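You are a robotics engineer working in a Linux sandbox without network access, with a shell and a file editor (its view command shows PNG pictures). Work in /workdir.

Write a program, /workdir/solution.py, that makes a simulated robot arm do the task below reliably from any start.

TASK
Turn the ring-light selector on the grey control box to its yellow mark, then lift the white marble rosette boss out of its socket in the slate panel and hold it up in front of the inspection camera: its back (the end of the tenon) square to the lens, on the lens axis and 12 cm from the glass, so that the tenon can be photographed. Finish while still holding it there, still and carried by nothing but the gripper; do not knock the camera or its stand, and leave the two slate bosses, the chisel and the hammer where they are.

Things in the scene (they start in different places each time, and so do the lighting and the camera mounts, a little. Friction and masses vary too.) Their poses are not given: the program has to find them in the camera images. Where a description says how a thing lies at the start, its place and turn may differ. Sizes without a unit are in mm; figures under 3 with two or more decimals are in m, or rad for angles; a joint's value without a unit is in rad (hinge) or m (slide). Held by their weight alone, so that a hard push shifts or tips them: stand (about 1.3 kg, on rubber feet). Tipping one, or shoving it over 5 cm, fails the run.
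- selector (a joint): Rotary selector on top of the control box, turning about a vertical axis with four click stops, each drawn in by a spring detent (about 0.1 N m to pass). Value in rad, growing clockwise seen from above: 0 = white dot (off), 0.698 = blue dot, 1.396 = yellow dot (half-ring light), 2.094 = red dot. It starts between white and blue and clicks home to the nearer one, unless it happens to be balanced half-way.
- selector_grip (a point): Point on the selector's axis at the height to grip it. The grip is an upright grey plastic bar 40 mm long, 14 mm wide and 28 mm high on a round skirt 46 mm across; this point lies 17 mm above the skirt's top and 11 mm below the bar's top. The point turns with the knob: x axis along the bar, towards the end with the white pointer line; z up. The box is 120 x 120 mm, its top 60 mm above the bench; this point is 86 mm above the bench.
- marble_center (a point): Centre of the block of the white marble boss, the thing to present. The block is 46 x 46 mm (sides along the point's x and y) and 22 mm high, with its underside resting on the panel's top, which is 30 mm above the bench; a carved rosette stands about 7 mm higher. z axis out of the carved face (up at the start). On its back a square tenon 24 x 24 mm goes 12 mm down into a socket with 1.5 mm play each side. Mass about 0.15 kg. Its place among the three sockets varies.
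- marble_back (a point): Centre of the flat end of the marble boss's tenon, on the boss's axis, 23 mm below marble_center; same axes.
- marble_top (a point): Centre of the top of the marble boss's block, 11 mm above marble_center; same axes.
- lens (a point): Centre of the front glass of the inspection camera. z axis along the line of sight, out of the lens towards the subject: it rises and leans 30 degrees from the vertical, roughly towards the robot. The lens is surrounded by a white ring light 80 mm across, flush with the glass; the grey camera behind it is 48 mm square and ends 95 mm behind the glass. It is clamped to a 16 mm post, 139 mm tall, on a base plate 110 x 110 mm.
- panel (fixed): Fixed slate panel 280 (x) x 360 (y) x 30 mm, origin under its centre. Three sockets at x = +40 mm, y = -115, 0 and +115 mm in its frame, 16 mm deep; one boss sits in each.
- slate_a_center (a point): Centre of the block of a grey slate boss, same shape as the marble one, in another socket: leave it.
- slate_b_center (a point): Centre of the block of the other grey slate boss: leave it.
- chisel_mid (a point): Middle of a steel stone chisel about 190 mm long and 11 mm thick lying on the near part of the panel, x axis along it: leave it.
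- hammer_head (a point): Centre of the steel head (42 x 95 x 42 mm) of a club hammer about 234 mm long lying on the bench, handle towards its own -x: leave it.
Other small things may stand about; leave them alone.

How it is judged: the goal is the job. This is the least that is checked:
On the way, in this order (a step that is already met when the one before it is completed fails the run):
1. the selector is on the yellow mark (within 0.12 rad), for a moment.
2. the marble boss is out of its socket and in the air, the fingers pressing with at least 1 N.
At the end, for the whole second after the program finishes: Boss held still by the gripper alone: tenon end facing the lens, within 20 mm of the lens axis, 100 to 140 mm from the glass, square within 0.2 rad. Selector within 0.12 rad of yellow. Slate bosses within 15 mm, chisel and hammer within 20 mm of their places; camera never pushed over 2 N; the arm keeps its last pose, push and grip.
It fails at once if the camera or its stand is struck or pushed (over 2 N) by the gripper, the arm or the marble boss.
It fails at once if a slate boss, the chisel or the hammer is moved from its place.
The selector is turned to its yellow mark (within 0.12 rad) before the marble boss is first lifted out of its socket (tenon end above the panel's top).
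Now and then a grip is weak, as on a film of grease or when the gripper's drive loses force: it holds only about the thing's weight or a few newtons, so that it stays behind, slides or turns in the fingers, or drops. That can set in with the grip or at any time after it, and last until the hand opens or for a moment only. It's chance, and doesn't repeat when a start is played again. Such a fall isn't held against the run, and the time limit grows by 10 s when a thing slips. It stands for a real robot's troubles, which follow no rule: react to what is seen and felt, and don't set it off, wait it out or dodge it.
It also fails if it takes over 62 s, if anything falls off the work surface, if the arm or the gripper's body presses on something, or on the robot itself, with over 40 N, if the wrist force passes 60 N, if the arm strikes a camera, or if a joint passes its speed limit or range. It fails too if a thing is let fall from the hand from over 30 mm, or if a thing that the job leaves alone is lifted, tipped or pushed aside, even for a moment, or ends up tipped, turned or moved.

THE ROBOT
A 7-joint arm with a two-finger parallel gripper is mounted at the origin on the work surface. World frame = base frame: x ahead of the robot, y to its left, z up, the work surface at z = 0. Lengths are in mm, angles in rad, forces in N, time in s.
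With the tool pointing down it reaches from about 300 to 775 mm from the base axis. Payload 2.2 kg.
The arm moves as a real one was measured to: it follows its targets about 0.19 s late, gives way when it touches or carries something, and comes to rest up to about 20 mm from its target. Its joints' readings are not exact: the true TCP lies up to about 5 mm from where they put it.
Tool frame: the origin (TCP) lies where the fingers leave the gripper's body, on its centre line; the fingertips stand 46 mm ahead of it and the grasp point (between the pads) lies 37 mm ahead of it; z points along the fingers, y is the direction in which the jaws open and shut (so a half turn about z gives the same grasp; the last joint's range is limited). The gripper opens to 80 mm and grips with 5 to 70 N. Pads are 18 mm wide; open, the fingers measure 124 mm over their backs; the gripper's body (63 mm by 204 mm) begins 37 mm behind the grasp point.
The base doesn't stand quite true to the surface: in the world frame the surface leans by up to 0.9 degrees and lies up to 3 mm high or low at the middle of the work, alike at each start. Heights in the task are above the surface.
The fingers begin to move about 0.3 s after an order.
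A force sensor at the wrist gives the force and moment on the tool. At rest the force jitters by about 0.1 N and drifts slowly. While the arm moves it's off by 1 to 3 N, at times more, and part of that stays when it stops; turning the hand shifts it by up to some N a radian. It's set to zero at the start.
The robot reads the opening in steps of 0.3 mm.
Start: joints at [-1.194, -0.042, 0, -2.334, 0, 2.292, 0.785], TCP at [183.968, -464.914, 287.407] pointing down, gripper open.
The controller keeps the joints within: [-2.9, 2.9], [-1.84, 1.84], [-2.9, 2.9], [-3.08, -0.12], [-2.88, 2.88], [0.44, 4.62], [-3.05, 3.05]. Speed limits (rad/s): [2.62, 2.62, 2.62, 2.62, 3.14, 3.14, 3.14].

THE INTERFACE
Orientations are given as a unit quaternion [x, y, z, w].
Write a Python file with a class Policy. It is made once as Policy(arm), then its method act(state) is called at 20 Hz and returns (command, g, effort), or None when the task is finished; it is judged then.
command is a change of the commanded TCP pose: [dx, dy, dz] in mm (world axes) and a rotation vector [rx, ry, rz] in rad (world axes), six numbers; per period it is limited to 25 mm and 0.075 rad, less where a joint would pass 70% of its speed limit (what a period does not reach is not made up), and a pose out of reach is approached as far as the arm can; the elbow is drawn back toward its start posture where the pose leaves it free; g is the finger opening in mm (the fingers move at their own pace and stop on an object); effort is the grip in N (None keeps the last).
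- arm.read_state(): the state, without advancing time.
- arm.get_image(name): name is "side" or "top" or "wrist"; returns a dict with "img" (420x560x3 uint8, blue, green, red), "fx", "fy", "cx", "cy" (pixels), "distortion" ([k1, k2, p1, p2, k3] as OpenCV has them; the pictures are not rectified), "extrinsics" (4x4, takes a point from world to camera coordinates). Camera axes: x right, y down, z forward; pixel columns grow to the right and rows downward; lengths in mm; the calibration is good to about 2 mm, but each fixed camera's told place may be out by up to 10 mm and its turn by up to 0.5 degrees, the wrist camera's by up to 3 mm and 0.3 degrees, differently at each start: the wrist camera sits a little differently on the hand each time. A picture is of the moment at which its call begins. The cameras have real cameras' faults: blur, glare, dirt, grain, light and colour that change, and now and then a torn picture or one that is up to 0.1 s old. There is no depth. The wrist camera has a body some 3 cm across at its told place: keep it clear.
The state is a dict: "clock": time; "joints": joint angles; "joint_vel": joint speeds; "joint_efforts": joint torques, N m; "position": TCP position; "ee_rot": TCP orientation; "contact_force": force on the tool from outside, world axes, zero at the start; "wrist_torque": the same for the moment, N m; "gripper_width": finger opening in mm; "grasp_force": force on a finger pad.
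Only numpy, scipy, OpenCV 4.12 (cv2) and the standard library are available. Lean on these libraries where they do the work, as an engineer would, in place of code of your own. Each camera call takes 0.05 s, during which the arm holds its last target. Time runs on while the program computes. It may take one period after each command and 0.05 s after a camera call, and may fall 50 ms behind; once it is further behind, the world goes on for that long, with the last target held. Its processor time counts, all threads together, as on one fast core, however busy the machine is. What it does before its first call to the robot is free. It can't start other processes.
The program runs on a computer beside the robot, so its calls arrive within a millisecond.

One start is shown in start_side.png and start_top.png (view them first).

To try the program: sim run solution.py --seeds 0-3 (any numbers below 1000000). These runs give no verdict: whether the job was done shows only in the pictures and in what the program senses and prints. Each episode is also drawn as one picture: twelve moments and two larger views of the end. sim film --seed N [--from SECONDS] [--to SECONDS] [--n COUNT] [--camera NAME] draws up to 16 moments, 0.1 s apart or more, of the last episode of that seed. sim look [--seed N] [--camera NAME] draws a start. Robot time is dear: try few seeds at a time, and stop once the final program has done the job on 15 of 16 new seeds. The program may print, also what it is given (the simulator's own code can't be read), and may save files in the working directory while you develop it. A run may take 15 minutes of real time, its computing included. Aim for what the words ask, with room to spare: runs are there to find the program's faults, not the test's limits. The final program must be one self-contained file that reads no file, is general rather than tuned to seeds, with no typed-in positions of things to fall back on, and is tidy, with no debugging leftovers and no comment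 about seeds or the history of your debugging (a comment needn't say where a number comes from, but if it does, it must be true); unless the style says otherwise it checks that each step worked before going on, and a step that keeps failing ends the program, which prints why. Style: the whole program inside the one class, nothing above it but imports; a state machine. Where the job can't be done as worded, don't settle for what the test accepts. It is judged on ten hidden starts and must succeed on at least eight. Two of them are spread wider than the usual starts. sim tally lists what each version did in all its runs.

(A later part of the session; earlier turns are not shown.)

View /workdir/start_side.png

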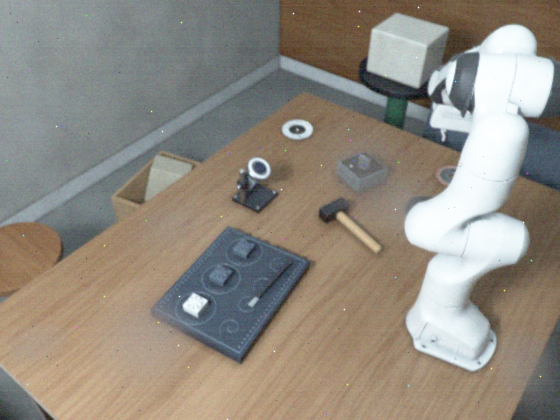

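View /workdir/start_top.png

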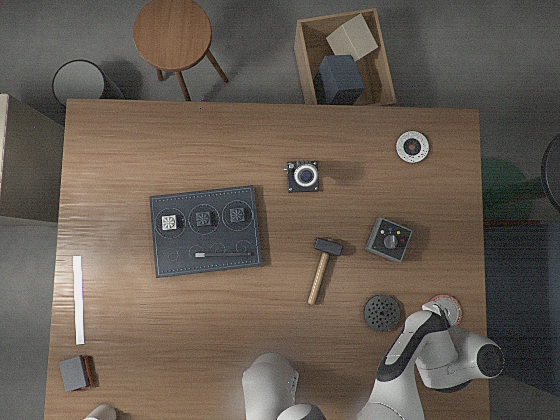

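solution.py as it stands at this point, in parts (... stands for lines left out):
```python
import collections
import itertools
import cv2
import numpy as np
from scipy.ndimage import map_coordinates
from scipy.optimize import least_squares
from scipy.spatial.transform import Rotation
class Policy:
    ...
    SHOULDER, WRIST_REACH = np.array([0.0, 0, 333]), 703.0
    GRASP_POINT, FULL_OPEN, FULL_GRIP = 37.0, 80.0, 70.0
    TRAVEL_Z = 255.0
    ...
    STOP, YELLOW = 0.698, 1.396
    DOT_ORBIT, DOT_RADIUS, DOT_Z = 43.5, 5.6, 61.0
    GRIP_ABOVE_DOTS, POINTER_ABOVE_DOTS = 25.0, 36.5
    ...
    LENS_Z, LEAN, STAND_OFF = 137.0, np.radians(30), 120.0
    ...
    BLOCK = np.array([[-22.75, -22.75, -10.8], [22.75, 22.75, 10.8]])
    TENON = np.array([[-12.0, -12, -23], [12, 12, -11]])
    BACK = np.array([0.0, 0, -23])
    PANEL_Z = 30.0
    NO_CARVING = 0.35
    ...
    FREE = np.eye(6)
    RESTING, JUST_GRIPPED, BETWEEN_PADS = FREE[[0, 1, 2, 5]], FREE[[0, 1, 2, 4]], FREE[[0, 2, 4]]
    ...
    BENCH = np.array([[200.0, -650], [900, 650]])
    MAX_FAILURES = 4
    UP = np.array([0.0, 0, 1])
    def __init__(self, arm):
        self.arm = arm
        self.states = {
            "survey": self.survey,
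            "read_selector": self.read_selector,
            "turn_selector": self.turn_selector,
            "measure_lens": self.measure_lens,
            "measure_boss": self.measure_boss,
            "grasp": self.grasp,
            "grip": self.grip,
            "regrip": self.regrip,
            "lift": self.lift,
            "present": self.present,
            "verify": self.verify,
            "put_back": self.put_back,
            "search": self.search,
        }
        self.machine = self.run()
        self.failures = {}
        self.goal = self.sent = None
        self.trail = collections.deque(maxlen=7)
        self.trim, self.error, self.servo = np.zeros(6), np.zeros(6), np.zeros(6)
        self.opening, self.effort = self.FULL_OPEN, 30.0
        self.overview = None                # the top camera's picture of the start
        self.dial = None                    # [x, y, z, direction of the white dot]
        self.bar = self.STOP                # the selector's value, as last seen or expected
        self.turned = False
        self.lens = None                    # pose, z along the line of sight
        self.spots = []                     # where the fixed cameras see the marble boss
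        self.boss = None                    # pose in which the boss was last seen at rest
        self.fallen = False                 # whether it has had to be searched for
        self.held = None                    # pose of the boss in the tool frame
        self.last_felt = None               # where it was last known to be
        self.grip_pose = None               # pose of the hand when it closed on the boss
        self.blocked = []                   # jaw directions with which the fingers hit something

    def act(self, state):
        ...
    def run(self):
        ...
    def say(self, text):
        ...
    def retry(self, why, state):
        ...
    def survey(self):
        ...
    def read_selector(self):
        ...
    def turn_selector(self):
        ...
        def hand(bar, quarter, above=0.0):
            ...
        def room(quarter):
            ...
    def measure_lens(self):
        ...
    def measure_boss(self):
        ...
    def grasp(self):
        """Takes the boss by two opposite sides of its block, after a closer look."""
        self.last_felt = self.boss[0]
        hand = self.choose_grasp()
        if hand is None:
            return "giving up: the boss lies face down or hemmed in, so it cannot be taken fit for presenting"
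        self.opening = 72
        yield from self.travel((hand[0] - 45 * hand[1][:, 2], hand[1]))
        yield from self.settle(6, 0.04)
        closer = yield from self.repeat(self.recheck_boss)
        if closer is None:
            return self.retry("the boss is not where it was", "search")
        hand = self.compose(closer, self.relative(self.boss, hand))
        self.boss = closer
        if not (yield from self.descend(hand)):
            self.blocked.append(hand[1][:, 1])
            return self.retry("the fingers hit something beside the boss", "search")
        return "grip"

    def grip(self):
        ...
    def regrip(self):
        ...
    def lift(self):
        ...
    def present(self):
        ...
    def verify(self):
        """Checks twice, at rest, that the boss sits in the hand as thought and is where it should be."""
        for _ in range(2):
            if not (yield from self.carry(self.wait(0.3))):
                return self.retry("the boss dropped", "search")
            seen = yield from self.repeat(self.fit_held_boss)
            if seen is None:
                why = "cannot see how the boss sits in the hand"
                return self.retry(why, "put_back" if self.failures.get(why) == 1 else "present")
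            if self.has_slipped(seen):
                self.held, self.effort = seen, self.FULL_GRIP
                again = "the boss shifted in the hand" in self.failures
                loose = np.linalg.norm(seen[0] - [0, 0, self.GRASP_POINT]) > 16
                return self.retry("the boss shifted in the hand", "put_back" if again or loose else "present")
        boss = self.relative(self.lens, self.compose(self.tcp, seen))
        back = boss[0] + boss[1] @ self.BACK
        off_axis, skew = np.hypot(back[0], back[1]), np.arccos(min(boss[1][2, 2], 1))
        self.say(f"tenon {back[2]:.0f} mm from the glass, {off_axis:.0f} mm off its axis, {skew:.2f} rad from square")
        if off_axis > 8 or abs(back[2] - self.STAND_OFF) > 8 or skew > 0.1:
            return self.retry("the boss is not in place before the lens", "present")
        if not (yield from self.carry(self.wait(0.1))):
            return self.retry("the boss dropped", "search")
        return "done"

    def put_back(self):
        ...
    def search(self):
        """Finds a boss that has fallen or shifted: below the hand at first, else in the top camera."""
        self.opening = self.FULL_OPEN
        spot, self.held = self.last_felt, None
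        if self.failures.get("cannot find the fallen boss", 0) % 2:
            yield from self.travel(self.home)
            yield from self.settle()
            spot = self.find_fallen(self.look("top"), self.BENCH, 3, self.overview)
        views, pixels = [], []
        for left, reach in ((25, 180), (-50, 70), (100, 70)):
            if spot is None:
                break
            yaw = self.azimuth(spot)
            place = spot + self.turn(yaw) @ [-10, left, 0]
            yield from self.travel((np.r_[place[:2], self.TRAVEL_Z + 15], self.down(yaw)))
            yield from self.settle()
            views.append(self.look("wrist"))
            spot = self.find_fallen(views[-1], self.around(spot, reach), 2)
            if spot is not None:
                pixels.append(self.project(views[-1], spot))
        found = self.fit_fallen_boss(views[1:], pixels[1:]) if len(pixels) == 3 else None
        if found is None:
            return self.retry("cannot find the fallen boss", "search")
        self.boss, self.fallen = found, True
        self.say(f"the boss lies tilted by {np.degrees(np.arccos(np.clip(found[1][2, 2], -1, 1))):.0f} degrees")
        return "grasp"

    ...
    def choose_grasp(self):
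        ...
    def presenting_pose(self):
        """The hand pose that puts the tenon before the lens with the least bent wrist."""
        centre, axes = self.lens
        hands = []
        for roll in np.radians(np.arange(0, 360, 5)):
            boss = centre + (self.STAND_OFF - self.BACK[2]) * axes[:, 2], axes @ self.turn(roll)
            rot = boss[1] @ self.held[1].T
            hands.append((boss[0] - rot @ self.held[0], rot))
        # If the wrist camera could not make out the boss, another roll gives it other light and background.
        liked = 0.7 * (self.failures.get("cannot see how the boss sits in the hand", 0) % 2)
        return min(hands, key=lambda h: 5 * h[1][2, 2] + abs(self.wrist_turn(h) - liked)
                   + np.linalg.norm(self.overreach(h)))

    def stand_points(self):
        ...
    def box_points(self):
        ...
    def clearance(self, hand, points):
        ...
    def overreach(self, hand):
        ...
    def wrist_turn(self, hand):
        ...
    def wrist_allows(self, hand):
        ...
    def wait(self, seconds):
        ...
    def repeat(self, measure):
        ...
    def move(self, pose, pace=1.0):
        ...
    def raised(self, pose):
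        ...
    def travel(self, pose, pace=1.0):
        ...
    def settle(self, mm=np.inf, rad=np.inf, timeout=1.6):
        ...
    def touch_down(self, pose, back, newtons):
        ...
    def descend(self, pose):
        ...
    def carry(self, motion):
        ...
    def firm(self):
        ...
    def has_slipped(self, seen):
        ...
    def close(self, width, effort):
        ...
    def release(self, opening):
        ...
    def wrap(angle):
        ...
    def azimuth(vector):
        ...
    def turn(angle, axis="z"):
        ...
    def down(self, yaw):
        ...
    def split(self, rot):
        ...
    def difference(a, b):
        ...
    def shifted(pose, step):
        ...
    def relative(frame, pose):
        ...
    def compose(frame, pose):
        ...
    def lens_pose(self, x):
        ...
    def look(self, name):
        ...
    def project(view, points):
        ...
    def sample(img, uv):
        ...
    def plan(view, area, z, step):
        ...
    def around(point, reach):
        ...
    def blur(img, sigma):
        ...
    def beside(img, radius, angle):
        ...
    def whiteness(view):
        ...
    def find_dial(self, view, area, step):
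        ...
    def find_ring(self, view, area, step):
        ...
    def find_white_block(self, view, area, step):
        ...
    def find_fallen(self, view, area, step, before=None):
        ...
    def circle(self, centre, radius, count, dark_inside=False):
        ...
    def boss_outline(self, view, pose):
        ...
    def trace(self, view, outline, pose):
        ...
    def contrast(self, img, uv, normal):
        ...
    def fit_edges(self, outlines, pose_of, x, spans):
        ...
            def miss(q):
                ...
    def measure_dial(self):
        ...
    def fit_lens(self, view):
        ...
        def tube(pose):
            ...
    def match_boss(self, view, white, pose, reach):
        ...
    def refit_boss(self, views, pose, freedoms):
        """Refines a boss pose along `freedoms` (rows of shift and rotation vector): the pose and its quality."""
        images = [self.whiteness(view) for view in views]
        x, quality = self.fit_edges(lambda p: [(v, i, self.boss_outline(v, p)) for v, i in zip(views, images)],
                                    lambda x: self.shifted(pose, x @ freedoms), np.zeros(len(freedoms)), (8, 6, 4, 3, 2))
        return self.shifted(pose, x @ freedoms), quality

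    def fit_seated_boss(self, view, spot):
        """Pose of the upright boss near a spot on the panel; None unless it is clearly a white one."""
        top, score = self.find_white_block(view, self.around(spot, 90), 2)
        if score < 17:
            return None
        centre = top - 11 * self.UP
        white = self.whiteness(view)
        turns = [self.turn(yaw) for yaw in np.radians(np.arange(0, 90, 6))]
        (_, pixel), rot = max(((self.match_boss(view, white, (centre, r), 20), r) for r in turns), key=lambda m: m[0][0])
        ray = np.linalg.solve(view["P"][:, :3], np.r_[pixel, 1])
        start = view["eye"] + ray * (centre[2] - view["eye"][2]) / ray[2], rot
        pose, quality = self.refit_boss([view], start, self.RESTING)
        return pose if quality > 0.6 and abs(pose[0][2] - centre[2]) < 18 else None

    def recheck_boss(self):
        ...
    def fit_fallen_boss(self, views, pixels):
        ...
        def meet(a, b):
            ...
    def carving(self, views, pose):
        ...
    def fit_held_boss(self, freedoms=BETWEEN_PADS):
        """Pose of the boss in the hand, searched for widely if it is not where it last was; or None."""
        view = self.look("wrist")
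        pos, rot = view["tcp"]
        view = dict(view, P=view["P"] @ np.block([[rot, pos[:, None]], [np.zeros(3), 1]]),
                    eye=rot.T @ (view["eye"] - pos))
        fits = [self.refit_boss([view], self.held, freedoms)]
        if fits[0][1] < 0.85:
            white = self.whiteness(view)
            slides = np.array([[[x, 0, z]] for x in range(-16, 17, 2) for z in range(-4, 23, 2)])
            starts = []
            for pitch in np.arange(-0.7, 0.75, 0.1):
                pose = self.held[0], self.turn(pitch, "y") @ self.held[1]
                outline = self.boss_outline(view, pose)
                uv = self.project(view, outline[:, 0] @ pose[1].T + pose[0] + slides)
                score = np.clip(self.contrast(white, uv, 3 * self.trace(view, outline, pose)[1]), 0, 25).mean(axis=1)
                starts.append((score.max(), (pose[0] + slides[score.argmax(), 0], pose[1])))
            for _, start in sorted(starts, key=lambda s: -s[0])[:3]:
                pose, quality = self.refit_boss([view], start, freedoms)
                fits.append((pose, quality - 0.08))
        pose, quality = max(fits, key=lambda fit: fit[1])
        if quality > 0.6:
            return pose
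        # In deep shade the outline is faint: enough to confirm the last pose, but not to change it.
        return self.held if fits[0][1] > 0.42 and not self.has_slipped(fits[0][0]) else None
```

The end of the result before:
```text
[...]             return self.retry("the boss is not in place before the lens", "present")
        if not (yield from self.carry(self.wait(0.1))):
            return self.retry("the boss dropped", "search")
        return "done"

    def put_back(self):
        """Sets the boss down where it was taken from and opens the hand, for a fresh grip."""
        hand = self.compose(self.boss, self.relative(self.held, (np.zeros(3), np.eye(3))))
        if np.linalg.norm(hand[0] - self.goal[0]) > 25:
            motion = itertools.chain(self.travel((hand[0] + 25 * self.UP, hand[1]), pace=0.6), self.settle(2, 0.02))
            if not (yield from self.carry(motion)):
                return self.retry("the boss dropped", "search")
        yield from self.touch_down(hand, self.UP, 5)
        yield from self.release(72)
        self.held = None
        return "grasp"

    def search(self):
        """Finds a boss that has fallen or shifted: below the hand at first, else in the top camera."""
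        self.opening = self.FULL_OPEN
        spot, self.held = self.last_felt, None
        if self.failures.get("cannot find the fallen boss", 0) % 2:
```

```bash
cd /workdir; python3 - <<'E'
s=open('solution.py').read()
def between(a,b,new):
    global s
    i=s.index(a);j=s.index(b,i) if b else len(s);s=s[:i]+new+s[j:]
def rep(a,b):
    global s
    assert a in s,a
    s=s.replace(a,b)
between("        if quality > 0.6:\n            return pose\n",None,"        return pose if quality > 0.6 else None\n")
rep('''                why = "cannot see how the boss sits in the hand"
                return self.retry(why, "put_back" if self.failures.get(why) == 1 else "present")''','''                return self.retry("cannot see how the boss sits in the hand", "present")''')
rep('liked = 0.7 * (self.failures.get("cannot see how the boss sits in the hand", 0) % 2)','liked = (0, 0.7, -0.7, 0)[self.failures.get("cannot see how the boss sits in the hand", 0)]')
rep('''        self.goal = self.sent = None
        self.trail = collections.deque(maxlen=7)
        self.trim, self.error, self.servo = np.zeros(6), np.zeros(6), np.zeros(6)
''','''        self.now = self.tcp = self.home = None
        self.goal = self.sent = None        # the pose wanted, and the pose commanded (goal plus trim)
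        self.trail = collections.deque(maxlen=7)
        self.trim, self.error = np.zeros(6), np.zeros(6)
        self.servo = np.zeros(6)            # 1 on the axes on which the trim is being adjusted
''')
rep('''        x, quality = self.fit_edges(lambda p: [(v, i, self.boss_outline(v, p)) for v, i in zip(views, images)],
                                    lambda x: self.shifted(pose, x @ freedoms), np.zeros(len(freedoms)), (8, 6, 4, 3, 2))
        return self.shifted(pose, x @ freedoms), quality
''','''
        def outlines(at):
            return [(view, img, self.boss_outline(view, at)) for view, img in zip(views, images)]

        def pose_of(x):
            return self.shifted(pose, x @ freedoms)

        best, quality = self.fit_edges(outlines, pose_of, np.zeros(len(freedoms)), (8, 6, 4, 3, 2))
        return pose_of(best), quality
''')
rep('''        (_, pixel), rot = max(((self.match_boss(view, white, (centre, r), 20), r) for r in turns), key=lambda m: m[0][0])
''','''        matches = [(*self.match_boss(view, white, (centre, rot), 20), rot) for rot in turns]
        _, pixel, rot = max(matches, key=lambda match: match[0])
''')
rep('"""Takes the boss by two opposite sides of its block, after a closer look."""','"""Brings the fingers to two opposite sides of the boss\'s block, after a closer look."""')
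rep("below the hand at first, else in the top camera","where it was last felt, else in the top camera")
open('solution.py','w').write(s)
E
sed -n 335,900p solution.py; sim run solution.py --seeds 1000-1005 | grep -v -E "s  (survey|read_selector|turn_selector|measure_lens|measure_boss|grasp|grip|lift|present|verify)$|printed"
```

```text
        views, pixels = [], []
        for left, reach in ((25, 180), (-50, 70), (100, 70)):
            if spot is None:
                break
            yaw = self.azimuth(spot)
            place = spot + self.turn(yaw) @ [-10, left, 0]
            yield from self.travel((np.r_[place[:2], self.TRAVEL_Z + 15], self.down(yaw)))
            yield from self.settle()
            views.append(self.look("wrist"))
            spot = self.find_fallen(views[-1], self.around(spot, reach), 2)
            if spot is not None:
                pixels.append(self.project(views[-1], spot))
        found = self.fit_fallen_boss(views[1:], pixels[1:]) if len(pixels) == 3 else None
        if found is None:
            return self.retry("cannot find the fallen boss", "search")
        self.boss, self.fallen = found, True
        self.say(f"the boss lies tilted by {np.degrees(np.arccos(np.clip(found[1][2, 2], -1, 1))):.0f} degrees")
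        return "grasp"

    # ---------------------------------------------------------------- planning

    def choose_grasp(self):
        """The most upright hand pose that clears the stand and faces the carving well enough; or None."""
        centre, axes = self.boss
        obstacles = np.r_[self.stand_points(), self.box_points()]
        best, best_cost = None, np.inf
        for jaw, lean in itertools.product(np.r_[axes.T[:2], -axes.T[:2]], np.radians(np.arange(-40, 41, 10))):
            if abs(jaw[2]) > 0.5:
                continue
            level = np.cross(self.UP, jaw) / np.hypot(jaw[0], jaw[1])
            rot = np.c_[level, jaw, np.cross(level, jaw)] @ self.turn(lean, "y")
            hand = centre - (self.GRASP_POINT + 3.5) * rot[:, 2], rot
            askew = np.arccos(np.clip(-rot[:, 2] @ axes[:, 2], -1, 1))
            room = min(self.clearance((hand[0] - back * rot[:, 2] + up * self.UP, rot), obstacles)
                       for back in (0, 45, 90, 135) for up in (0, 25))
            cost = 0.5 * abs(self.wrist_turn(hand)) + max(0, 30 - room) / 5 + 4 * abs(lean) + askew ** 2
            cost += np.linalg.norm(self.overreach(hand)) + 3 * sum(abs(jaw @ tried) > 0.8 for tried in self.blocked)
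            if room > 8 and askew < 1.15 and self.wrist_allows(hand) and cost < best_cost:
                best, best_cost = hand, cost
        return best

    def presenting_pose(self):
        """The hand pose that puts the tenon before the lens with the least bent wrist."""
        centre, axes = self.lens
        hands = []
        for roll in np.radians(np.arange(0, 360, 5)):
            boss = centre + (self.STAND_OFF - self.BACK[2]) * axes[:, 2], axes @ self.turn(roll)
            rot = boss[1] @ self.held[1].T
            hands.append((boss[0] - rot @ self.held[0], rot))
        # If the wrist camera could not make out the boss, another roll gives it other light and background.
        liked = (0, 0.7, -0.7, 0)[self.failures.get("cannot see how the boss sits in the hand", 0)]
        return min(hands, key=lambda h: 5 * h[1][2, 2] + abs(self.wrist_turn(h) - liked)
                   + np.linalg.norm(self.overreach(h)))

    def stand_points(self):
        """Points on the inspection camera and round its post."""
        centre, axes = self.lens
        ring = np.concatenate([self.circle([0, 0, z], 40, 24)[:, 0] for z in (0, -18)])
        body = np.array(list(itertools.product((-24, 0, 24), (-24, 0, 24), (-35, -65, -95))))
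        post = np.concatenate([self.circle([-33, -52, z], 18, 8)[:, 0] for z in range(-120, 10, 25)])
        return centre + np.r_[np.r_[ring, body] @ axes.T, post @ self.turn(self.azimuth(axes[:, 2])).T]

    def box_points(self):
        """Points on the control box and round its selector."""
        across = np.linspace(-60, 60, 9)
        box = np.array(list(itertools.product(across, across, (0, -25, -50))))
        knob = self.circle([0, 0, self.POINTER_ABOVE_DOTS], 22, 12)[:, 0]
        return self.dial[:3] + np.r_[box, knob] @ self.turn(self.dial[3] - 1.5 * self.STOP).T

    def clearance(self, hand, points):
        """Least distance from the points to the gripper's body, its fingers, the wrist camera and the wrist."""
        points = (points - hand[0]) @ hand[1]
        boxes = np.array([[[-32, -102, -90], [32, 102, 0]], [[-12, -62, 0], [12, 62, 46]],
                          [[0, 4, -67], [102, 44, -27]], [[-55, -55, -250], [55, 55, -90]]])
        return min(np.linalg.norm(points - np.clip(points, *box), axis=1).min() for box in boxes)

    def overreach(self, hand):
        """The shift by which a hand pose lies beyond the arm's reach; zero if it is within."""
        along = hand[1][:, 2]
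        flange = hand[0] - 173 * along - self.SHOULDER
        outward = flange - (flange @ along) * along
        wrist = flange - 88 * outward / np.linalg.norm(outward)
        return wrist * max(0, 1 - self.WRIST_REACH / np.linalg.norm(wrist))

    def wrist_turn(self, hand):
        """Yaw of the hand from pointing its x axis away from the base, within the last joint's range."""
        return self.wrap(self.split(hand[1])[0] - self.azimuth(hand[0]) - np.pi / 4) + np.pi / 4

    def wrist_allows(self, hand):
        return abs(self.wrist_turn(hand) - np.pi / 4) < 2.75

    # ------------------------------------------------------------------ motion

    def wait(self, seconds):
        until = self.now["clock"] + seconds - 0.01
        while self.now["clock"] < until:
            yield

    def repeat(self, measure):
        """Gives a measurement a second picture if the first is of no use."""
        result = measure()
        if result is None:
            yield
            result = measure()
        return result

    def move(self, pose, pace=1.0):
        """Moves the goal smoothly along a straight line, within reach, turning the way the wrist allows."""
        ends = np.array([np.r_[p[0], self.azimuth(p[0]) + self.wrist_turn(p), self.split(p[1])[1]]
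                         for p in (self.goal, pose)])
        way = ends[1] - ends[0]
        periods = max(np.linalg.norm(way[:3]) / 18, np.linalg.norm(way[3:]) / 0.062) / pace
        ramp = np.hanning(int(np.clip(3 * np.sqrt(periods), 2, 12)) + 2)[1:-1]
        speed = np.convolve(np.ones(int(periods) + 1), ramp)
        for share in np.cumsum(speed) / speed.sum():
            at = ends[0] + share * way
            rot = Rotation.from_rotvec(at[4:]).as_matrix() @ self.down(at[3])
            self.goal = at[:3] - self.overreach((at[:3], rot)), rot
            yield

    def raised(self, pose):
        """The hand drawn back along its own axis to the travel height."""
        along = pose[1][:, 2]
        return pose[0] + along * max(self.TRAVEL_Z - pose[0][2], 0) / min(along[2], -0.5), pose[1]

    def travel(self, pose, pace=1.0):
        """Moves to a pose, by way of the travel height unless it lies nearly straight ahead or behind."""
        shift = self.difference(pose, self.goal)
        aside = np.linalg.norm(np.cross(shift[:3], pose[1][:, 2]))
        if aside > 45 or np.linalg.norm(shift[3:]) > 0.8:
            stops = [self.raised(self.goal), self.raised(pose)]
        elif shift[2] > 30 and aside > 5:
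            stops = [(self.goal[0] - 40 * self.goal[1][:, 2], self.goal[1])]
        else:
            stops = []
        for stop in stops + [pose]:
            if np.abs(self.difference(stop, self.goal)).max() > 1e-3:
                yield from self.move(stop, pace)

    def settle(self, mm=np.inf, rad=np.inf, timeout=1.6):
        """Waits for the arm to rest, with the servo on until it is within `mm` and `rad` of the goal."""
        yield from self.wait(0.25)
        self.servo[:] = np.repeat(np.isfinite([mm, rad]), 3)
        until = self.now["clock"] + timeout
        while self.now["clock"] < until:
            before = self.tcp
            yield
            error, speed = self.difference(self.goal, self.tcp), self.difference(self.tcp, before) / 0.05
            if (np.linalg.norm(error[:3]) < mm and np.linalg.norm(error[3:]) < rad
                    and np.linalg.norm(speed[:3]) < 10 and np.linalg.norm(speed[3:]) < 0.05):
                break
        self.servo[:] = 0

    def touch_down(self, pose, back, newtons):
        """Moves slowly to a pose, stopping at a push along `back`. Returns how many mm short it stopped."""
        free = np.array(self.now["contact_force"])
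        self.servo[:] = 1
        approach = [self.move(pose, pace=0.06), self.settle(2.5, 0.02, 0.8)]
        if (self.goal[0] - pose[0]) @ back > 12:
            approach.insert(0, self.move((pose[0] + 8 * back, pose[1]), pace=0.22))
        for _ in itertools.chain(*approach):
            if (self.now["contact_force"] - free) @ back > newtons:
                short = (self.tcp[0] - pose[0]) @ back
                self.goal = pose[0] + (short + 1.5) * back, pose[1]
                self.servo[:] = 0
                yield from self.wait(0.4)
                return short
            yield
        return 0.0

    def descend(self, pose):
        """Brings the open fingers round a thing; backs off and is False if they land on something."""
        start = self.goal
        if (yield from self.touch_down(pose, -pose[1][:, 2], 6)) < 7:
            return True
        yield from self.move(start)
        return False

    def carry(self, motion):
        """Runs a motion with the boss in the hand, gripping harder if the grip fades. False if it drops."""
        for _ in motion:
            if self.now["gripper_width"] < 40:
                self.servo[:] = 0
                return False
            if self.now["grasp_force"] > 1:
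                self.last_felt = self.compose(self.tcp, self.held)[0]
            if not self.firm():
                self.effort = self.FULL_GRIP
            yield
        return True

    def firm(self):
        return self.now["grasp_force"] > 0.75 * self.effort

    def has_slipped(self, seen):
        shift = self.difference(seen, self.held)
        return np.linalg.norm(shift[:3]) > 3 or np.linalg.norm(shift[3:]) > 0.09

    def close(self, width, effort):
        """Closes the fingers; True if they press firmly on something of that width."""
        self.opening, self.effort = 0.0, effort
        yield from self.wait(0.4)
        widths = []
        while len(widths) < 30 and not (len(widths) > 3 and np.ptp(widths[-4:]) < 0.4):
            widths.append(self.now["gripper_width"])
            yield
        return abs(self.now["gripper_width"] - width) < 4 and self.firm()

    def release(self, opening):
        self.opening = opening
        until = self.now["clock"] + 1.5
        while self.now["gripper_width"] < opening - 8 and self.now["clock"] < until:
            yield

    # ------------------------------------------------------------------- poses

    @staticmethod
    def wrap(angle):
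        return (angle + np.pi) % (2 * np.pi) - np.pi

    @staticmethod
    def azimuth(vector):
        return np.arctan2(vector[1], vector[0])

    @staticmethod
    def turn(angle, axis="z"):
        return Rotation.from_euler(axis, angle).as_matrix()

    def down(self, yaw):
        return self.turn(yaw) @ np.diag([1.0, -1, -1])

    def split(self, rot):
        """A hand orientation as a yaw followed by a swing (rotation vector) out of the vertical."""
        swing = Rotation.align_vectors(rot[:, 2], -self.UP)[0]
        return self.azimuth(swing.inv().apply(rot[:, 0])), swing.as_rotvec()

    @staticmethod
    def difference(a, b):
        return np.r_[a[0] - b[0], Rotation.from_matrix(a[1] @ b[1].T).as_rotvec()]

    @staticmethod
    def shifted(pose, step):
        return pose[0] + step[:3], Rotation.from_rotvec(step[3:]).as_matrix() @ pose[1]

    @staticmethod
    def relative(frame, pose):
        return frame[1].T @ (pose[0] - frame[0]), frame[1].T @ pose[1]

    @staticmethod
    def compose(frame, pose):
        return frame[0] + frame[1] @ pose[0], frame[1] @ pose[1]

    def lens_pose(self, x):
        return x[:3], self.turn(x[3]) @ self.turn(self.LEAN, "y")

    # ---------------------------------------------------------------- pictures

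    def look(self, name):
        """A rectified Lab picture of even exposure, with its projection matrix and its camera's place."""
        state = self.arm.read_state()
        shot = self.arm.get_image(name)
        k = np.array([[shot["fx"], 0, shot["cx"]], [0, shot["fy"], shot["cy"]], [0, 0, 1]])
        img = cv2.undistort(cv2.medianBlur(shot["img"], 3), k, np.asarray(shot["distortion"]))
        middle, bright = np.percentile(img[::4, ::4].max(axis=2), (50, 99.5)) + 1
        gamma = np.clip(np.log(0.4) / np.log(0.9 * middle / bright), 0.6, 1)
        exposure = np.clip(0.9 * np.arange(256) / min(bright, 230), 0, 1) ** gamma
        extrinsics = np.asarray(shot["extrinsics"])
        return {"lab": cv2.cvtColor(cv2.LUT(img, exposure.astype(np.float32)), cv2.COLOR_BGR2Lab),
                "P": k @ extrinsics[:3], "eye": np.linalg.inv(extrinsics)[:3, 3],
                "tcp": (np.array(state["position"]), Rotation.from_quat(state["ee_rot"]).as_matrix())}

    @staticmethod
    def project(view, points):
        h = points @ view["P"][:, :3].T + view["P"][:, 3]
        return h[..., :2] / h[..., 2:]

    @staticmethod
    def sample(img, uv):
        return map_coordinates(img, [uv[..., 1], uv[..., 0]], order=1, cval=np.nan)

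    @staticmethod
    def plan(view, area, z, step):
        """The picture laid onto the level plane at height z: columns along x, rows along y."""
        to_world = np.array([[step, 0, area[0, 0]], [0, step, area[0, 1]], [0, 0, z], [0, 0, 1]])
        size = tuple(int(n) for n in (area[1] - area[0]) / step)
        return cv2.warpPerspective(view["lab"], view["P"] @ to_world, size, borderMode=cv2.BORDER_REPLICATE,
                                   flags=cv2.INTER_LINEAR | cv2.WARP_INVERSE_MAP)

    @staticmethod
    def around(point, reach):
        return np.array([point[:2] - reach, point[:2] + reach])

    @staticmethod
    def blur(img, sigma):
        return cv2.GaussianBlur(img, (0, 0), sigma)

    @staticmethod
    def beside(img, radius, angle):
        """For each pixel, the value found `radius` away in the direction `angle`."""
        shift = np.float32([[1, 0, radius * np.cos(angle)], [0, 1, radius * np.sin(angle)]])
        return cv2.warpAffine(img, shift, img.shape[::-1], borderMode=cv2.BORDER_REPLICATE,
                              flags=cv2.INTER_LINEAR | cv2.WARP_INVERSE_MAP)

    @staticmethod
    def whiteness(view):
        """High on the white marble, low both on the dark slate and on the coloured wood."""
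        light, a, b = cv2.split(view["lab"])
        return light - 1.5 * np.hypot(a + 1, b - 4)

    # ----------------------------------------------------------- rough finding

    def find_dial(self, view, area, step):
        """[x, y, z, direction of the white dot] of the best white-blue-yellow-red arc, and its score."""
        lab = self.plan(view, area, self.DOT_Z, step)
        light, a, b = cv2.split(self.blur(lab, 2.5 / step) - self.blur(lab, 9 / step))
< truncated lines 316-357 >
...2] - (area[0] - 50)
            cv2.circle(score, tuple(int(c) for c in where / step), int(radius * spread / step), 0, -1)
        margin = int(50 / step)
        _, best, _, where = cv2.minMaxLoc(score[margin:-margin, margin:-margin])
        return np.r_[area[0] + step * np.array(where), z] if best > 6 else None

    # ------------------------------------------------------------ edge fitting
    # An outline is an array of edge samples, each [point, tangent, direction to the darker side].

    def circle(self, centre, radius, count, dark_inside=False):
        angles = np.arange(count) * 2 * np.pi / count
        out = np.c_[np.cos(angles), np.sin(angles), np.zeros(count)]
        return np.stack([centre + radius * out, np.cross(self.UP, out), -out if dark_inside else out], axis=1)

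    def boss_outline(self, view, pose):
        """The silhouette of block and tenon as that view sees it."""
        eye = pose[1].T @ (view["eye"] - pose[0])
        rosette = np.r_[self.circle([0, 0, 13], 20, 12)[:, 0], self.circle([0, 0, 18], 12, 8)[:, 0]]
        solids = [np.array(list(itertools.product(*box.T))) for box in (self.BLOCK, self.TENON)] + [rosette]
        hulls = [cv2.convexHull(self.project(view, s @ pose[1].T + pose[0]).astype(np.float32)) for s in solids]
        samples, unit = [], np.eye(3)
        for part, box in enumerate((self.BLOCK, self.TENON)):
            for (i, j, k), m, n in itertools.product(((0, 1, 2), (1, 2, 0), (2, 0, 1)), (0, 1), (0, 1)):
                if ((eye[j] > box[m, j]) == m) == ((eye[k] > box[n, k]) == n):
                    continue
                for along in np.arange(box[0, i] + 3, box[1, i] - 2, 3.3):
                    point = along * unit[i] + box[m, j] * unit[j] + box[n, k] * unit[k]
                    uv = self.project(view, pose[1] @ point + pose[0])
                    in_picture = np.all((uv > 3) & (uv < np.array(view["lab"].shape[1::-1]) - 4))
                    if in_picture and all(cv2.pointPolygonTest(h, uv, True) < -1
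                                          for other, h in enumerate(hulls) if other != part):
                        samples.append([point, unit[i], (2 * m - 1) * unit[j] + (2 * n - 1) * unit[k]])
        return np.reshape(samples, (-1, 3, 3))

    def trace(self, view, outline, pose):
        """Pixel positions and outward unit normals of an outline."""
        points, along, out = (outline @ pose[1].T).transpose(1, 0, 2)
        points = points + pose[0]
        uv = self.project(view, points)
        normal = (self.project(view, points + along) - uv) @ [[0, 1], [-1, 0]]
        normal /= np.linalg.norm(normal, axis=1, keepdims=True) + 1e-9
        side = np.sum(normal * (self.project(view, points + out) - uv), axis=1, keepdims=True)
        return uv, normal * np.where(side < 0, -1, 1)

    def contrast(self, img, uv, normal):
        return np.nan_to_num(self.sample(img, uv - normal) - self.sample(img, uv + normal))

    def fit_edges(self, outlines, pose_of, x, spans):
        """Fits the parameters x so that the outlines lie on edges, searching ever fewer pixels wide.

        `outlines(pose)` lists (view, image, outline). Returns x and the share of samples on an edge.
        """
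        for span in spans:
            steps = np.linspace(-span, span, 8 * span + 1)
            marks, weights = [], []
            for view, img, outline in outlines(pose_of(x)):
                if len(outline) < 12:
                    return x, 0.0
                uv, normal = self.trace(view, outline, pose_of(x))
                drop = self.contrast(img, uv[:, None] + steps[:, None] * normal[:, None], normal[:, None])
                best = np.argmax(drop * (1 - 0.5 * (steps / span) ** 2), axis=1)
                marks.append((view, outline[:, 0], uv + steps[best, None] * normal, normal))
                strength = drop[np.arange(len(best)), best]
                weights.append(np.clip(strength / max(10, 0.6 * np.percentile(strength, 75)), 0, 1))
            weight = np.concatenate(weights)

            def miss(q):
                pos, rot = pose_of(q)
                return np.concatenate([np.sum((self.project(v, p @ rot.T + pos) - at) * n, axis=1)
                                       for v, p, at, n in marks])

            x = least_squares(lambda q: weight * miss(q), x, loss="soft_l1" if span > 3 else "cauchy",
                              f_scale=max(span / 4, 0.6), x_scale="jac", max_nfev=25, ftol=1e-4).x
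        return x, np.mean((np.abs(miss(x)) < 1.5) & (weight > 0.3))

    def measure_dial(self):
        """Updates the dial's pose and the selector's value from one wrist picture; None if it fails."""
        view = self.look("wrist")
        start, score = self.find_dial(view, self.around(self.dial, 90), 1.5)
        light, a, b = cv2.split(view["lab"])
        dots = np.concatenate([self.circle(self.turn(-k * self.STOP) @ [self.DOT_ORBIT, 0, 0], self.DOT_RADIUS, 16)
                               for k in range(4)])
        outlines = [(view, light + np.hypot(a, b), dots)]
        dial, quality = self.fit_edges(lambda _: outlines, lambda x: (x[:3], self.turn(x[3])), start, (9, 5, 2))
        if score < 8 or quality < 0.7 or abs(dial[2] - self.DOT_Z) > 18:
            return None
        bars, offsets = np.arange(-0.3, 2.4, 0.01), np.arange(-1.5, 1.6, 0.5)
        angle, offset, along, across = np.meshgrid(dial[3] - bars, offsets, np.arange(3, 18), (-3, -0.8, 0.8, 3),
                                                   indexing="ij")
        flat = (along + 1j * (offset + across)) * np.exp(1j * angle)
        points = dial[:3] + np.stack([flat.real, flat.imag, np.full(flat.shape, self.POINTER_ABOVE_DOTS)], axis=-1)
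        line = np.nan_to_num(self.sample(light, self.project(view, points)))
        stripe = line[..., 1:3].mean(axis=-1) - line[..., ::3].max(axis=-1)
        stripe = np.sqrt(np.clip(stripe, 0, None)).mean(axis=-1).max(axis=-1) ** 2
        if stripe.max() < 5:
            return None
        near = (stripe > 0.9 * stripe.max()) & (np.abs(bars - bars[stripe.argmax()]) < 0.2)
        self.dial, self.bar = dial, bars[near].mean()
        return True

    def fit_lens(self, view):
        """[x, y, z, azimuth] of the lens, or None.

        Where its metal housing shines, the glass, its black rim and the housing show best;
        where the housing is dark, the white tube of the ring light does.
        """
        centre, _ = self.find_ring(view, self.around(self.lens[0], 90), 1.5)
        light = view["lab"][..., 0]
        discs = [(view, -2 * view["lab"][..., 2], self.circle([0, 0, 0], 15, 48)),
                 (view, light, self.circle([0, 0, -1], 20.2, 32, dark_inside=True)),
                 (view, self.whiteness(view), self.circle([0, 0, -4], 39.6, 32))]

        def tube(pose):
            points, along, _ = self.circle([0, 0, -4], 31.6, 40).transpose(1, 0, 2)
            out = np.cross(along, pose[1].T @ (view["eye"] - pose[0]) - points)
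            out /= np.linalg.norm(out, axis=1, keepdims=True)
            return [(view, light, np.stack([points + 4.4 * side, along, side], axis=1)) for side in (out, -out)]

        fits = []
        for swing, outlines in itertools.product((0, -0.5, 0.5), (lambda _: discs, tube)):
            start = np.r_[centre, self.azimuth(self.lens[1][:, 2]) + swing]
            x, quality = self.fit_edges(outlines, self.lens_pose, start, (8, 6, 5, 4, 3, 2))
            if quality > 0.65 and abs(x[2] - self.LENS_Z) < 15:
                fits.append((quality, x))
                if quality > 0.85:
                    break
        return max(fits, key=lambda fit: fit[0])[1] if fits else None

    def match_boss(self, view, white, pose, reach):
        """Slides the boss's outline over the picture: the best score, and the pixel of its centre there."""
        steps = np.arange(-reach, reach + 1, 2.0)
        shifts = np.stack(np.meshgrid(steps, steps), axis=-1).reshape(-1, 1, 2)
        uv, normal = self.trace(view, self.boss_outline(view, pose), pose)
        score = np.clip(self.contrast(white, uv + shifts, 2 * normal), 0, 25).sum(axis=1) / max(len(uv), 1)
        return score.max(), self.project(view, pose[0]) + shifts[score.argmax(), 0]

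    def refit_boss(self, views, pose, freedoms):
        """Refines a boss pose along `freedoms` (rows of shift and rotation vector): the pose and its quality."""
        images = [self.whiteness(view) for view in views]

        def outlines(at):
            return [(view, img, self.boss_outline(view, at)) for view, img in zip(views, images)]

        def pose_of(x):
            return self.shifted(pose, x @ freedoms)

        best, quality = self.fit_edges(outlines, pose_of, np.zeros(len(freedoms)), (8, 6, 4, 3, 2))
        return pose_of(best), quality

    def fit_seated_boss(self, view, spot):
        """Pose of the upright boss near a spot on the panel; None unless it is clearly a white one."""
        top, score = self.find_white_block(view, self.around(spot, 90), 2)
        if score < 17:
            return None
        centre = top - 11 * self.UP
        white = self.whiteness(view)
        turns = [self.turn(yaw) for yaw in np.radians(np.arange(0, 90, 6))]
        matches = [(*self.match_boss(view, white, (centre, rot), 20), rot) for rot in turns]
        _, pixel, rot = max(matches, key=lambda match: match[0])
        ray = np.linalg.solve(view["P"][:, :3], np.r_[pixel, 1])
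        start = view["eye"] + ray * (centre[2] - view["eye"][2]) / ray[2], rot
        pose, quality = self.refit_boss([view], start, self.RESTING)
        return pose if quality > 0.6 and abs(pose[0][2] - centre[2]) < 18 else None

    def recheck_boss(self):
        """The resting boss's pose from a fresh picture, or None if it is not as last seen."""
        views = [self.look("wrist")]
        pose, quality = self.refit_boss(views, self.boss, self.RESTING)
        if self.fallen:
            tilted, tilted_quality = self.refit_boss(views, pose, self.FREE)
            if tilted_quality > quality + 0.1 and np.linalg.norm(self.difference(tilted, pose)[3:]) < 0.35:
                pose, quality = tilted, tilted_quality
        return pose if quality > 0.55 and np.linalg.norm(pose[0] - self.boss[0]) < 12 else None

    def fit_fallen_boss(self, views, pixels):
        """Pose of a boss seen near a pixel in each of two views, trying each way it can lie; or None."""
        def meet(a, b):
            point = cv2.triangulatePoints(views[0]["P"], views[1]["P"], a, b)[:, 0]
            return point[:3] / point[3]

        centre = meet(*pixels)
        images = [self.whiteness(view) for view in views]
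        fits = []
        for tilt, span in ((0, 90), (47.5, 360), (90, 360)):
            starts = []
            for yaw in np.radians(np.arange(0, span, 10)):
                rot = self.turn(yaw) @ self.turn(np.radians(tilt), "x")
                a, b = (self.match_boss(v, i, (centre, rot), 18) for v, i in zip(views, images))
                starts.append((a[0] + b[0], (meet(a[1], b[1]), rot)))
            for _, pose in sorted(starts, key=lambda s: -s[0])[:3]:
                for freedoms in (self.RESTING, self.FREE):
                    pose, quality = self.refit_boss(views, pose, freedoms)
                    if quality > 0.5 and -5 < pose[0][2] < 90:
                        fits.append((quality + 0.6 * self.carving(views, pose) - 0.01 * len(freedoms), pose))
        if not fits:
            return None
        pose = max(fits, key=lambda fit: fit[0])[1]
        # From above, a boss lying on its face has the same outline as an upright one.
        if pose[1][2, 2] > 0.85 and self.carving(views, pose) < self.NO_CARVING:
            return pose[0], pose[1] @ self.turn(np.pi, "x")
        return pose

    def carving(self, views, pose):
        """How plainly the rosette's eight petals show where this pose puts them, from 0 to 1."""
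        petals = np.array([self.circle([0, 0, 15], r, 64)[:, 0] for r in (11, 13, 15)]) @ pose[1].T + pose[0]
        scores = []
        for view in views:
            sight = view["eye"] - pose[0]
            if sight @ pose[1][:, 2] > 0.4 * np.linalg.norm(sight):
                light = np.nan_to_num(self.sample(view["lab"][..., 0], self.project(view, petals)))
seed 1000: ran (33.49 s, 0.64 s of it while the program computed)
  peaks (forces smoothed over 0.04 s; joint_speed as a share of its limit): {'wrist_N': 10.83, 'joint_speed': 0.34}
      3.3 s  selector at 0.02 rad
     12.3 s  selector at 1.39 rad
     32.1 s  tenon 119 mm from the glass, 1 mm off its axis, 0.00 rad from square
     32.2 s  done
seed 1001: ran (31.17 s, 0.37 s of it while the program computed)
  peaks (forces smoothed over 0.04 s; joint_speed as a share of its limit): {'wrist_N': 11.91, 'joint_speed': 0.34}
      3.4 s  selector at 0.01 rad
     12.5 s  selector at 1.39 rad
     29.8 s  tenon 119 mm from the glass, 1 mm off its axis, 0.00 rad from square
     29.9 s  done
seed 1002: ran (30.39 s, 0.44 s of it while the program computed)
  peaks (forces smoothed over 0.04 s; joint_speed as a share of its limit): {'wrist_N': 11.27, 'joint_speed': 0.34}
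      3.6 s  selector at 0.01 rad
     12.3 s  selector at 1.40 rad
     29.0 s  tenon 120 mm from the glass, 2 mm off its axis, 0.09 rad from square
     29.1 s  done
seed 1003: ran (33.14 s, 0.39 s of it while the program computed)
  peaks (forces smoothed over 0.04 s; joint_speed as a share of its limit): {'wrist_N': 10.47, 'joint_speed': 0.41}
      3.3 s  selector at 0.71 rad
     10.1 s  selector at 1.40 rad
     19.6 s  no firm grip on the boss
     19.6 s  regrip
     21.2 s  the grip on the boss lost its force
     21.2 s  regrip
     23.3 s  the grip on the boss lost its force
     23.3 s  regrip
     31.7 s  tenon 120 mm from the glass, 1 mm off its axis, 0.00 rad from square
     31.8 s  done
seed 1004: ran (28.72 s, 0.72 s of it while the program computed)
  peaks (forces smoothed over 0.04 s; joint_speed as a share of its limit): {'wrist_N': 12.38, 'joint_speed': 0.48}
      3.6 s  selector at 0.70 rad
     10.8 s  selector at 1.39 rad
     25.4 s  the boss shifted in the hand
     27.2 s  tenon 120 mm from the glass, 1 mm off its axis, 0.01 rad from square
     27.4 s  done
seed 1005: ran (32.66 s, 0.36 s of it while the program computed)
  peaks (forces smoothed over 0.04 s; joint_speed as a share of its limit): {'wrist_N': 7.7, 'joint_speed': 0.33}
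      3.2 s  selector at 0.01 rad
     12.2 s  selector at 1.40 rad
     31.3 s  tenon 117 mm from the glass, 2 mm off its axis, 0.04 rad from square
     31.4 s  done
seed 1000 drawn, picture: /workdir/pics/film_27_1000.png
seed 1001 drawn, picture: /workdir/pics/film_27_1001.png
seed 1002 drawn, picture: /workdir/pics/film_27_1002.png
seed 1003 drawn, picture: /workdir/pics/film_27_1003.png
seed 1004 drawn, picture: /workdir/pics/film_27_1004.png
seed 1005 drawn, picture: /workdir/pics/film_27_1005.png
6 run
```

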